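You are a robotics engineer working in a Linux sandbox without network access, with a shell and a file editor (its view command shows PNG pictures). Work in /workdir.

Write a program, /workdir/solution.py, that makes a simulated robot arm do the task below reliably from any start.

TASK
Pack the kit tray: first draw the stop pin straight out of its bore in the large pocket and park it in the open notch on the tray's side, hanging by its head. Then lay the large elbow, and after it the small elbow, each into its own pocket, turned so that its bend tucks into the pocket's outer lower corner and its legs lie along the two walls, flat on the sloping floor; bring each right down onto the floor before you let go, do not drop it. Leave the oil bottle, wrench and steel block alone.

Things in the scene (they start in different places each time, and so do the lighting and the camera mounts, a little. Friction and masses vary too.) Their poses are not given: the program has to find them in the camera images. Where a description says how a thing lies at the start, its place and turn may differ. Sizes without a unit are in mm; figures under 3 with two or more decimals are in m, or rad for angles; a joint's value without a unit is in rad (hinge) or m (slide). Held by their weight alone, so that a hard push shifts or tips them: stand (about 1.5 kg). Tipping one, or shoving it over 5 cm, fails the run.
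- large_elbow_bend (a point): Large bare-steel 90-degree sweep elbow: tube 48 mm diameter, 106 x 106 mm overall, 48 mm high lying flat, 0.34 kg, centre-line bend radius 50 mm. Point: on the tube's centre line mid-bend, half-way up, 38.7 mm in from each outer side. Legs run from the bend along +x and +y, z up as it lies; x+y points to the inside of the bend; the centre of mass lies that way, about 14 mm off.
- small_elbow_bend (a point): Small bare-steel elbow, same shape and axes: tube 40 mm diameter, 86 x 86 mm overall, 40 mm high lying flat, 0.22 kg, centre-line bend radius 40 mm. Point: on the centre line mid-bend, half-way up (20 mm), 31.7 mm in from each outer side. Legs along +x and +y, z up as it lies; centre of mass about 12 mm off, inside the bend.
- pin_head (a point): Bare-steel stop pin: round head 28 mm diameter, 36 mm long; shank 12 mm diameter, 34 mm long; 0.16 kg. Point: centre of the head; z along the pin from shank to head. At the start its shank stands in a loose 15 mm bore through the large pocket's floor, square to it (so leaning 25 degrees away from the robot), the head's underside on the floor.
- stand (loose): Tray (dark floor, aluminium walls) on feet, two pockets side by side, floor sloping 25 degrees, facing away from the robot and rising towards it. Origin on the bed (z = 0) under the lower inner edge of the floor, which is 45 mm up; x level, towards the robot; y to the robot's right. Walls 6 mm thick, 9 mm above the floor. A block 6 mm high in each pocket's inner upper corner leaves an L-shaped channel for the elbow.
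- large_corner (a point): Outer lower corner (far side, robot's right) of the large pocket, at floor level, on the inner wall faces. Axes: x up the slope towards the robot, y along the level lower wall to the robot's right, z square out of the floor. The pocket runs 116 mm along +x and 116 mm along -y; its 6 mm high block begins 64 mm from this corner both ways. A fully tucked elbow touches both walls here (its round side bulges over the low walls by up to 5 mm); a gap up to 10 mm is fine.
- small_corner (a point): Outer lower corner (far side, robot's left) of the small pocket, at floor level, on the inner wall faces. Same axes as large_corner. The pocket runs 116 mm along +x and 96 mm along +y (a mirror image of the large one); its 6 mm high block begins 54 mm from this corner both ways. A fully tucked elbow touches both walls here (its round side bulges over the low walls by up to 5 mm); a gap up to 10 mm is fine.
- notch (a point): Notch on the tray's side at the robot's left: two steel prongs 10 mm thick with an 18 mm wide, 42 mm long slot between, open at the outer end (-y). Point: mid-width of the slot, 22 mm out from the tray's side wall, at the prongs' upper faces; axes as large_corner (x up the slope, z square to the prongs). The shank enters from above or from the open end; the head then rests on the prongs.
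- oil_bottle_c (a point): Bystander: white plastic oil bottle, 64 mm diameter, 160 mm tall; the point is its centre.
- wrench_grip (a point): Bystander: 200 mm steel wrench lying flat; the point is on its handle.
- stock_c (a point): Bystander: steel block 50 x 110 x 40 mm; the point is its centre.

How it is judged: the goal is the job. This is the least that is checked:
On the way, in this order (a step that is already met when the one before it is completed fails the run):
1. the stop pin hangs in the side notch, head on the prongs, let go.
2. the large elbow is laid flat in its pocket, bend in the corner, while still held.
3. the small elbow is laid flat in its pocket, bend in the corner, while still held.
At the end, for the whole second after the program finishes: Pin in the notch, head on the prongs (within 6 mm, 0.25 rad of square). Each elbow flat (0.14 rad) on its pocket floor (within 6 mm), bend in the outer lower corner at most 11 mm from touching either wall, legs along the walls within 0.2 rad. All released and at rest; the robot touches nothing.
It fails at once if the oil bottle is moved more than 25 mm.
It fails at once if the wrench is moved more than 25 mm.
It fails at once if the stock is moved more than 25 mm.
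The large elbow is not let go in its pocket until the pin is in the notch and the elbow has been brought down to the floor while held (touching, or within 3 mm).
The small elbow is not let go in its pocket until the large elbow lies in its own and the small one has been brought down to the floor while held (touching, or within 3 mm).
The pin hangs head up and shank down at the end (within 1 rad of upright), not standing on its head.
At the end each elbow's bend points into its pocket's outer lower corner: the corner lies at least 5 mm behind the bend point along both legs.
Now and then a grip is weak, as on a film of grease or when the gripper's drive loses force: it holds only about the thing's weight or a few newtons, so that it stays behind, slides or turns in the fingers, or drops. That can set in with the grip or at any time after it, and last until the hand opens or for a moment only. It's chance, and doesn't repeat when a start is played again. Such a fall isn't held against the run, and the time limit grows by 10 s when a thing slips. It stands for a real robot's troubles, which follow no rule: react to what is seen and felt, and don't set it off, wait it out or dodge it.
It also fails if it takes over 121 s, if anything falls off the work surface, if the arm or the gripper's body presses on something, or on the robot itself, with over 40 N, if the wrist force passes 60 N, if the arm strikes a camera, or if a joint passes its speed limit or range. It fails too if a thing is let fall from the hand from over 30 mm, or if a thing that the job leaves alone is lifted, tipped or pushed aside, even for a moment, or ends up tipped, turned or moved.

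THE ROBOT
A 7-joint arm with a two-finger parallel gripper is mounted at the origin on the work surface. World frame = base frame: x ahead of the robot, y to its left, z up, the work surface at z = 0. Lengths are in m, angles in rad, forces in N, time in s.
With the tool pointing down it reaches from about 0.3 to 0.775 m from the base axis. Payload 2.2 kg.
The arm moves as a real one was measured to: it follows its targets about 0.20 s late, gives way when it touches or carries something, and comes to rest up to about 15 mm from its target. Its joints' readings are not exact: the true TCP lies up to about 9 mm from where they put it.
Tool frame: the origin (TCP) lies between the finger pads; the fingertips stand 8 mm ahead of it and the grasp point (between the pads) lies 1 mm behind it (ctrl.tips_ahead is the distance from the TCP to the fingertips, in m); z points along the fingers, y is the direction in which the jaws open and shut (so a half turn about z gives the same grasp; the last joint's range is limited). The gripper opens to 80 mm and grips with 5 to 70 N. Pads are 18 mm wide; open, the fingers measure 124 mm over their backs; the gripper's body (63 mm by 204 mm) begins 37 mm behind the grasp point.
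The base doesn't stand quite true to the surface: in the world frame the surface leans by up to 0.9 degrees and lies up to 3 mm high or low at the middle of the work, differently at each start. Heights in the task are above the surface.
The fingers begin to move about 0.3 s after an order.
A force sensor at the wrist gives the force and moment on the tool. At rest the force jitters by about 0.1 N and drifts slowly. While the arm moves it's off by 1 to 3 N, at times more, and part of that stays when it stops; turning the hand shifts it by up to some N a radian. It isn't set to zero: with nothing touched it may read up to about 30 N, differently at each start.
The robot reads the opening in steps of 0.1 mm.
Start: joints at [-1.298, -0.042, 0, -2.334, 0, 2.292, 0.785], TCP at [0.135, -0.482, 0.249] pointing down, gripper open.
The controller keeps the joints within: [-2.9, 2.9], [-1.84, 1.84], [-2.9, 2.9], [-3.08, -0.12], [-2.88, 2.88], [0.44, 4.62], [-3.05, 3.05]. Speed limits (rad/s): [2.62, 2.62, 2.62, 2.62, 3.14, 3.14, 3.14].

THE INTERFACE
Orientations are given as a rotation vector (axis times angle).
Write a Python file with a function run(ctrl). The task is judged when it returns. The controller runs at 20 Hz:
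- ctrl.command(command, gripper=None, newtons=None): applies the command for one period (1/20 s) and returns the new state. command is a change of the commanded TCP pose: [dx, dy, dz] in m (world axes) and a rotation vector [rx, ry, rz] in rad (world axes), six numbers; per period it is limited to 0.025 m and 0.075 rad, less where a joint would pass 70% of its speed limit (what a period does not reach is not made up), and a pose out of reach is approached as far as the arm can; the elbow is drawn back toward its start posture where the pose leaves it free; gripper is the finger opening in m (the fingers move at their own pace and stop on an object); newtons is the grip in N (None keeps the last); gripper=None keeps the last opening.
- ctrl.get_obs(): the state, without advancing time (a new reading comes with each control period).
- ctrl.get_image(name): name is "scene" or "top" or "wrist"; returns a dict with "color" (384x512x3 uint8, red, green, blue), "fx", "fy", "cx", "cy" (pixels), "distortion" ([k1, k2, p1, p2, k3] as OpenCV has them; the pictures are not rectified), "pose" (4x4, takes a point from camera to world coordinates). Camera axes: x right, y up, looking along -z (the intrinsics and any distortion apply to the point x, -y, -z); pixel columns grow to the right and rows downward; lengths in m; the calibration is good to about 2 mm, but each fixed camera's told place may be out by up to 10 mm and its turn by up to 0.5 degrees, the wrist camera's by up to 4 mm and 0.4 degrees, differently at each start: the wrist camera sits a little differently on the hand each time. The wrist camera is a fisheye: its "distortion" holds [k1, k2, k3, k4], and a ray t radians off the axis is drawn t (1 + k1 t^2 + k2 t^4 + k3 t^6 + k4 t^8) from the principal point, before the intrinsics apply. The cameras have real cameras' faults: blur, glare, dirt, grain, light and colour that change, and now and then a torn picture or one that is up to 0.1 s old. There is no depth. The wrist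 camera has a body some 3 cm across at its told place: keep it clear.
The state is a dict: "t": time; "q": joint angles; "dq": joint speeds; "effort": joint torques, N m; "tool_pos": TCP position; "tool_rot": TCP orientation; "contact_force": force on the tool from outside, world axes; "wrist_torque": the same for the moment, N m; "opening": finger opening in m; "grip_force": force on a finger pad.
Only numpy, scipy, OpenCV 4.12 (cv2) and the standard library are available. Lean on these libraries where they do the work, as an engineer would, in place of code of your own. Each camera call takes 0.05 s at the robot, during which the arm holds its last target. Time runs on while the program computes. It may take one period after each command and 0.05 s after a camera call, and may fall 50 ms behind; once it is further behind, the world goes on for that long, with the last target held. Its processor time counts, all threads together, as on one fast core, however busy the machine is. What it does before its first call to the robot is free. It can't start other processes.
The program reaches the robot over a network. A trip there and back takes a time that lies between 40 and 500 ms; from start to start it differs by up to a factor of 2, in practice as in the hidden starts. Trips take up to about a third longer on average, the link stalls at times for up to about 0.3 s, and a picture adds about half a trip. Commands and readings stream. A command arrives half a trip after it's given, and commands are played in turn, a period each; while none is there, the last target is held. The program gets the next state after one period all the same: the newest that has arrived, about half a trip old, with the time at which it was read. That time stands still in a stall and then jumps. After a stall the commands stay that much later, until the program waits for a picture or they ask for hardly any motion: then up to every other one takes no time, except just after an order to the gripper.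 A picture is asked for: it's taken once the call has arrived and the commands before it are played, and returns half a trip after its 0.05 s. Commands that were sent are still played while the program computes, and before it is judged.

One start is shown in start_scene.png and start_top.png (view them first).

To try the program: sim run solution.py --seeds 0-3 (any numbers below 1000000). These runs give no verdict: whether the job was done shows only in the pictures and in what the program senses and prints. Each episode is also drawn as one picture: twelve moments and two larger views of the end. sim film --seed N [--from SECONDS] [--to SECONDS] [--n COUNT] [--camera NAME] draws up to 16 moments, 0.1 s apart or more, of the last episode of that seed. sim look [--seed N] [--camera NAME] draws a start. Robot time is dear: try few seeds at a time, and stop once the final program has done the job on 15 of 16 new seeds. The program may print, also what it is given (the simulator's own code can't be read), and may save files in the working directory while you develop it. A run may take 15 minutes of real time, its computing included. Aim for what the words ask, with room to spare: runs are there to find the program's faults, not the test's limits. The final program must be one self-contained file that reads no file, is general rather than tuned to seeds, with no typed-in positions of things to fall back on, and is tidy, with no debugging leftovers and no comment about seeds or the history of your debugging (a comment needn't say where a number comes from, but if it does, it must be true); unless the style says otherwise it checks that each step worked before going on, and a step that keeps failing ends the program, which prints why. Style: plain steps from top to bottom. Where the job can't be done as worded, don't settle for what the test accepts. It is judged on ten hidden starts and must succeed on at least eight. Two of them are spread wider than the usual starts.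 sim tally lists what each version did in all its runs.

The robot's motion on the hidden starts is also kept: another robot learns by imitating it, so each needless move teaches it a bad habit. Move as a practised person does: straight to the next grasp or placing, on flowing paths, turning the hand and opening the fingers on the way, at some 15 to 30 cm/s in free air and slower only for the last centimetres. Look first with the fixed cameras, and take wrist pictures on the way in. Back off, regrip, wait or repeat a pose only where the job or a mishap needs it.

View /workdir/start_scene.png

View /workdir/start_top.png

```bash
cd /workdir; ls -la; sim --help; sim run --help; sim look --help; sim film --help; nproc; python3 -c "import numpy, scipy, cv2; print(numpy.__version__, scipy.__version__, cv2.__version__)"; pip list 2>/dev/null
```

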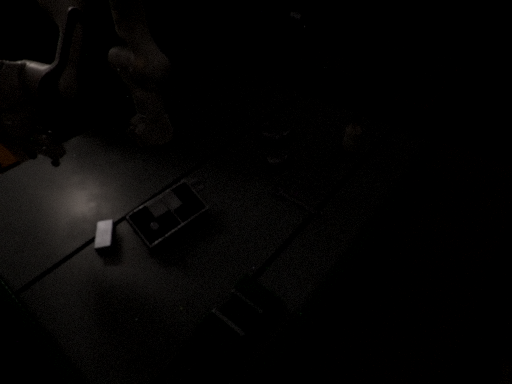

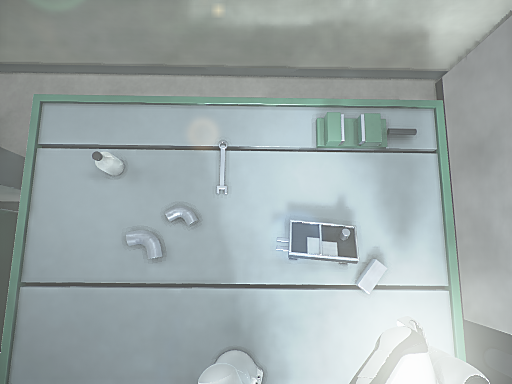

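```text
total 312
drwxr-xr-x  3 agent agent   4096 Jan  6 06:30 .
drwxr-xr-x 23 root  root    4096 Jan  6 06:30 ..
drwxr-xr-x  2 agent agent   4096 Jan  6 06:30 pics
-rw-r--r--  1 agent agent 128962 Jan  1  1970 start_scene.png
-rw-r--r--  1 agent agent 175277 Jan  1  1970 start_top.png
usage: sim [-h] {run,look,film,tally} ...

positional arguments:
  {run,look,film,tally}

options:
  -h, --help            show this help message and exit
usage: sim run [-h] [--seeds SEEDS] [--film] program

positional arguments:
  program

options:
  -h, --help     show this help message and exit
  --seeds SEEDS
  --film
usage: sim look [-h] [--seed SEED] [--camera CAMERA]

options:
  -h, --help       show this help message and exit
  --seed SEED
  --camera CAMERA
usage: sim film [-h] [--seed SEED] [--from START] [--to STOP] [--n N]
                [--camera CAMERA]

options:
  -h, --help       show this help message and exit
  --seed SEED
  --from START
  --to STOP
  --n N
  --camera CAMERA
4
2.3.5 1.16.1 4.12.0
```

```bash
cd /workdir; for s in 0 1 2; do sim look --seed $s; done; sim look --seed 0 --camera wrist; ls -la pics; sim tally
```

```text
picture: /workdir/pics/look_1.png
picture: /workdir/pics/look_2.png
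picture: /workdir/pics/look_3.png
picture: /workdir/pics/look_4.png
total 1060
drwxr-xr-x 2 agent agent   4096 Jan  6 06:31 .
drwxr-xr-x 3 agent agent   4096 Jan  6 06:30 ..
-rw-r--r-- 1 agent agent 296500 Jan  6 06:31 look_1.png
-rw-r--r-- 1 agent agent 256136 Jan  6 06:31 look_2.png
-rw-r--r-- 1 agent agent 276247 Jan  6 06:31 look_3.png
-rw-r--r-- 1 agent agent 240878 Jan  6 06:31 look_4.png
no runs yet
```

View /workdir/pics/look_1.png

View /workdir/pics/look_2.png

View /workdir/pics/look_3.png

View /workdir/pics/look_4.png

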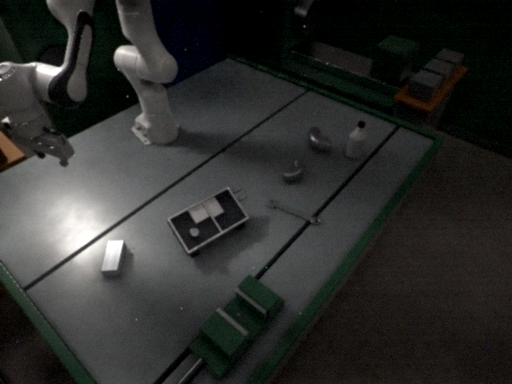

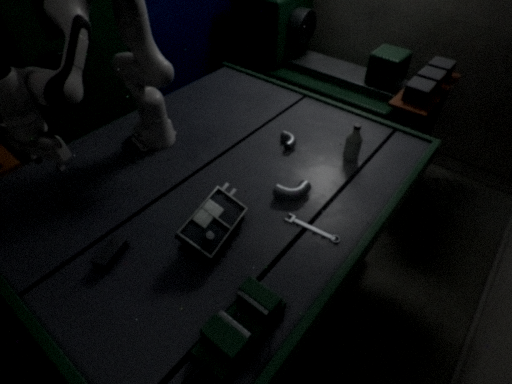

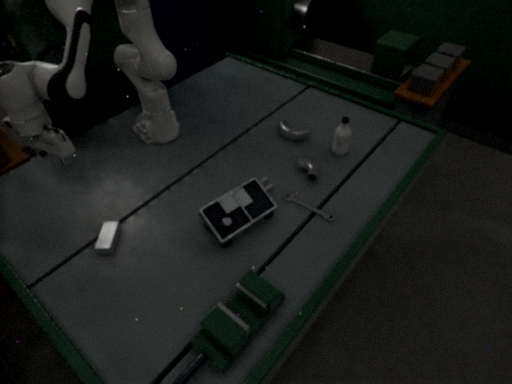

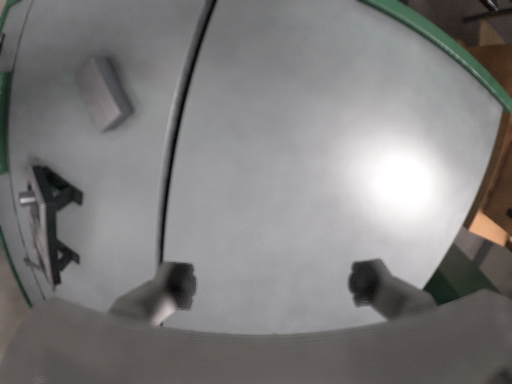

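```bash
mkdir -p /workdir/dev /workdir/data; cd /workdir; cat > dev/cap0.py <<'E'
import pickle, time, os, numpy as np
def run(ctrl):
    print([a for a in dir(ctrl) if not a.startswith('_')], ctrl.tips_ahead)
    o=ctrl.get_obs(); d={'obs':o}
    for n in ['top','top','scene','scene','wrist']:
        im=ctrl.get_image(n); d.setdefault(n,[]).append(im); print(n,ctrl.get_obs()['t'])
    np.set_printoptions(precision=4,suppress=True)
    print(o)
    for n in ['top','scene','wrist']: print(n,{k:v for k,v in d[n][0].items() if k!='color'})
    k=len([f for f in os.listdir('data') if f.startswith('c0_')])
    pickle.dump(d,open(f'data/c0_{k}.pkl','wb'))
E
time sim run dev/cap0.py --seeds 0-1; ls data
```

```text
seed 0: ran (2.93 s)
  peaks (forces smoothed over 0.04 s; joint_speed as a share of its limit): {'wrist_N': 0.07, 'joint_speed': 0.0}
  printed:
    ['MotionError', 'command', 'get_image', 'get_obs', 'tips_ahead'] 0.008
    top 0.2333
    top 0.5583
    scene 0.8833
    scene 1.2083
    wrist 1.5333
    {'t': 0.0, 'q': array([-1.2981, -0.0423,  0.0004, -2.3339, -0.    ,  2.2923,  0.7854]), 'dq': array([-0.003 , -0.0013, -0.0026, -0.0005,  0.0015,  0.0047,  0.0004]), 'effort': array([ -0.0955, -26.4418,  -0.1289,  20.715 ,   0.4745,   2.2459,
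             0.0106]), 'tool_pos': array([ 0.1349, -0.4816,  0.2496]), 'tool_rot': array([ 2.5028, -1.8982,  0.0009]), 'contact_force': array([  5.133 ,   9.813 , -16.4334]), 'wrist_torque': array([ 0.3181, -0.0132,  0.0899]), 'grip_force': 0.0, 'opening': 0.08046}
    top {'fx': 340.168, 'fy': 340.168, 'cx': 253.92399999999998, 'cy': 190.672, 'distortion': array([0., 0., 0., 0., 0.]), 'pose': array([[-0.0102,  0.988 , -0.1541,  0.4247],
           [-0.9999, -0.0111, -0.0052, -0.0679],
           [-0.0068,  0.154 ,  0.988 ,  1.2081],
           [ 0.    ,  0.    ,  0.    ,  1.    ]])}
    scene {'fx': 343.84000000000003, 'fy': 343.68000000000006, 'cx': 256.3, 'cy': 191.82, 'distortion': array([-0.028 ,  0.0185,  0.    ,  0.    ,  0.    ]), 'pose': array([[ 0.7696, -0.4576,  0.4452,  1.1181],
           [ 0.6385,  0.5445, -0.544 , -0.6974],
           [ 0.0065,  0.7029,  0.7112,  0.9304],
           [ 0.    ,  0.    ,  0.    ,  1.    ]])}
    wrist {'fx': 239.696, 'fy': 239.792, 'cx': 264.14959999999996, 'cy': 190.87599999999998, 'distortion': array([-0.0232, -0.0004, -0.0001, -0.0005]), 'pose': array([[-0.9628,  0.2527,  0.0953,  0.1586],
           [-0.2701, -0.9009, -0.3396, -0.5549],
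           [ 0.    , -0.3528,  0.9357,  0.334 ],
           [ 0.    ,  0.    ,  0.    ,  1.    ]])}
seed 1: ran (3.62 s)
  peaks (forces smoothed over 0.04 s; joint_speed as a share of its limit): {'wrist_N': 0.06, 'joint_speed': 0.0}
  printed:
    ['MotionError', 'command', 'get_image', 'get_obs', 'tips_ahead'] 0.008
    top 0.3333
    top 0.7917
    scene 1.2583
    scene 1.7167
    wrist 2.1833
    {'t': 0.0, 'q': array([-1.2981, -0.0423,  0.0002, -2.3339,  0.    ,  2.2923,  0.7854]), 'dq': array([-0.0026, -0.0005,  0.0036,  0.0025,  0.0022,  0.0022,  0.0013]), 'effort': array([  0.3109, -26.5542,   0.2979,  20.6675,   0.4763,   2.2391,
             0.0082]), 'tool_pos': array([ 0.1348, -0.4816,  0.2496]), 'tool_rot': array([ 2.5026, -1.8983,  0.0009]), 'contact_force': array([ 1.4468, -9.3926, -4.2386]), 'wrist_torque': array([ 0.0212, -0.0149,  0.0267]), 'grip_force': 0.0, 'opening': 0.08046}
    top {'fx': 340.168, 'fy': 340.168, 'cx': 253.92399999999998, 'cy': 190.672, 'distortion': array([0., 0., 0., 0., 0.]), 'pose': array([[-0.0199,  0.9883, -0.151 ,  0.4171],
           [-0.9998, -0.0205, -0.0025, -0.0447],
           [-0.0056,  0.151 ,  0.9885,  1.2255],
           [ 0.    ,  0.    ,  0.    ,  1.    ]])}
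    scene {'fx': 343.84000000000003, 'fy': 343.68000000000006, 'cx': 256.3, 'cy': 191.82, 'distortion': array([-0.028 ,  0.0185,  0.    ,  0.    ,  0.    ]), 'pose': array([[ 0.7777, -0.4315,  0.4571,  1.1334],
           [ 0.6286,  0.5357, -0.5638, -0.7091],
           [-0.0016,  0.7258,  0.6879,  0.8847],
           [ 0.    ,  0.    ,  0.    ,  1.    ]])}
    wrist {'fx': 239.696, 'fy': 239.792, 'cx': 264.14959999999996, 'cy': 190.87599999999998, 'distortion': array([-0.0232, -0.0004, -0.0001, -0.0005]), 'pose': array([[-0.9629,  0.2526,  0.0953,  0.1585],
           [-0.27  , -0.901 , -0.3397, -0.5549],
           [ 0.    , -0.3528,  0.9357,  0.334 ],
           [ 0.    ,  0.    ,  0.    ,  1.    ]])}
2 run
c0_0.pkl
c0_1.pkl

real	0m8.895s
user	0m0.035s
sys	0m0.000s
```

```bash
cd /workdir; for s in 0 1 2 3 4 5 6 7 8 9 10 11; do sim look --seed $s --camera top; done; python3 -c "
import cv2,numpy as np
ims=[cv2.imread(f'pics/look_{i}.png') for i in range(5,17)]
print(ims[0].shape)
cv2.imwrite('pics/m.png',np.vstack([np.hstack(ims[i*3:i*3+3]) for i in range(4)]))"
```

View /workdir/pics/m.png

```text
picture: /workdir/pics/look_5.png
picture: /workdir/pics/look_6.png
picture: /workdir/pics/look_7.png
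picture: /workdir/pics/look_8.png
picture: /workdir/pics/look_9.png
picture: /workdir/pics/look_10.png
picture: /workdir/pics/look_11.png
picture: /workdir/pics/look_12.png
picture: /workdir/pics/look_13.png
picture: /workdir/pics/look_14.png
picture: /workdir/pics/look_15.png
picture: /workdir/pics/look_16.png
(384, 512, 3)
```

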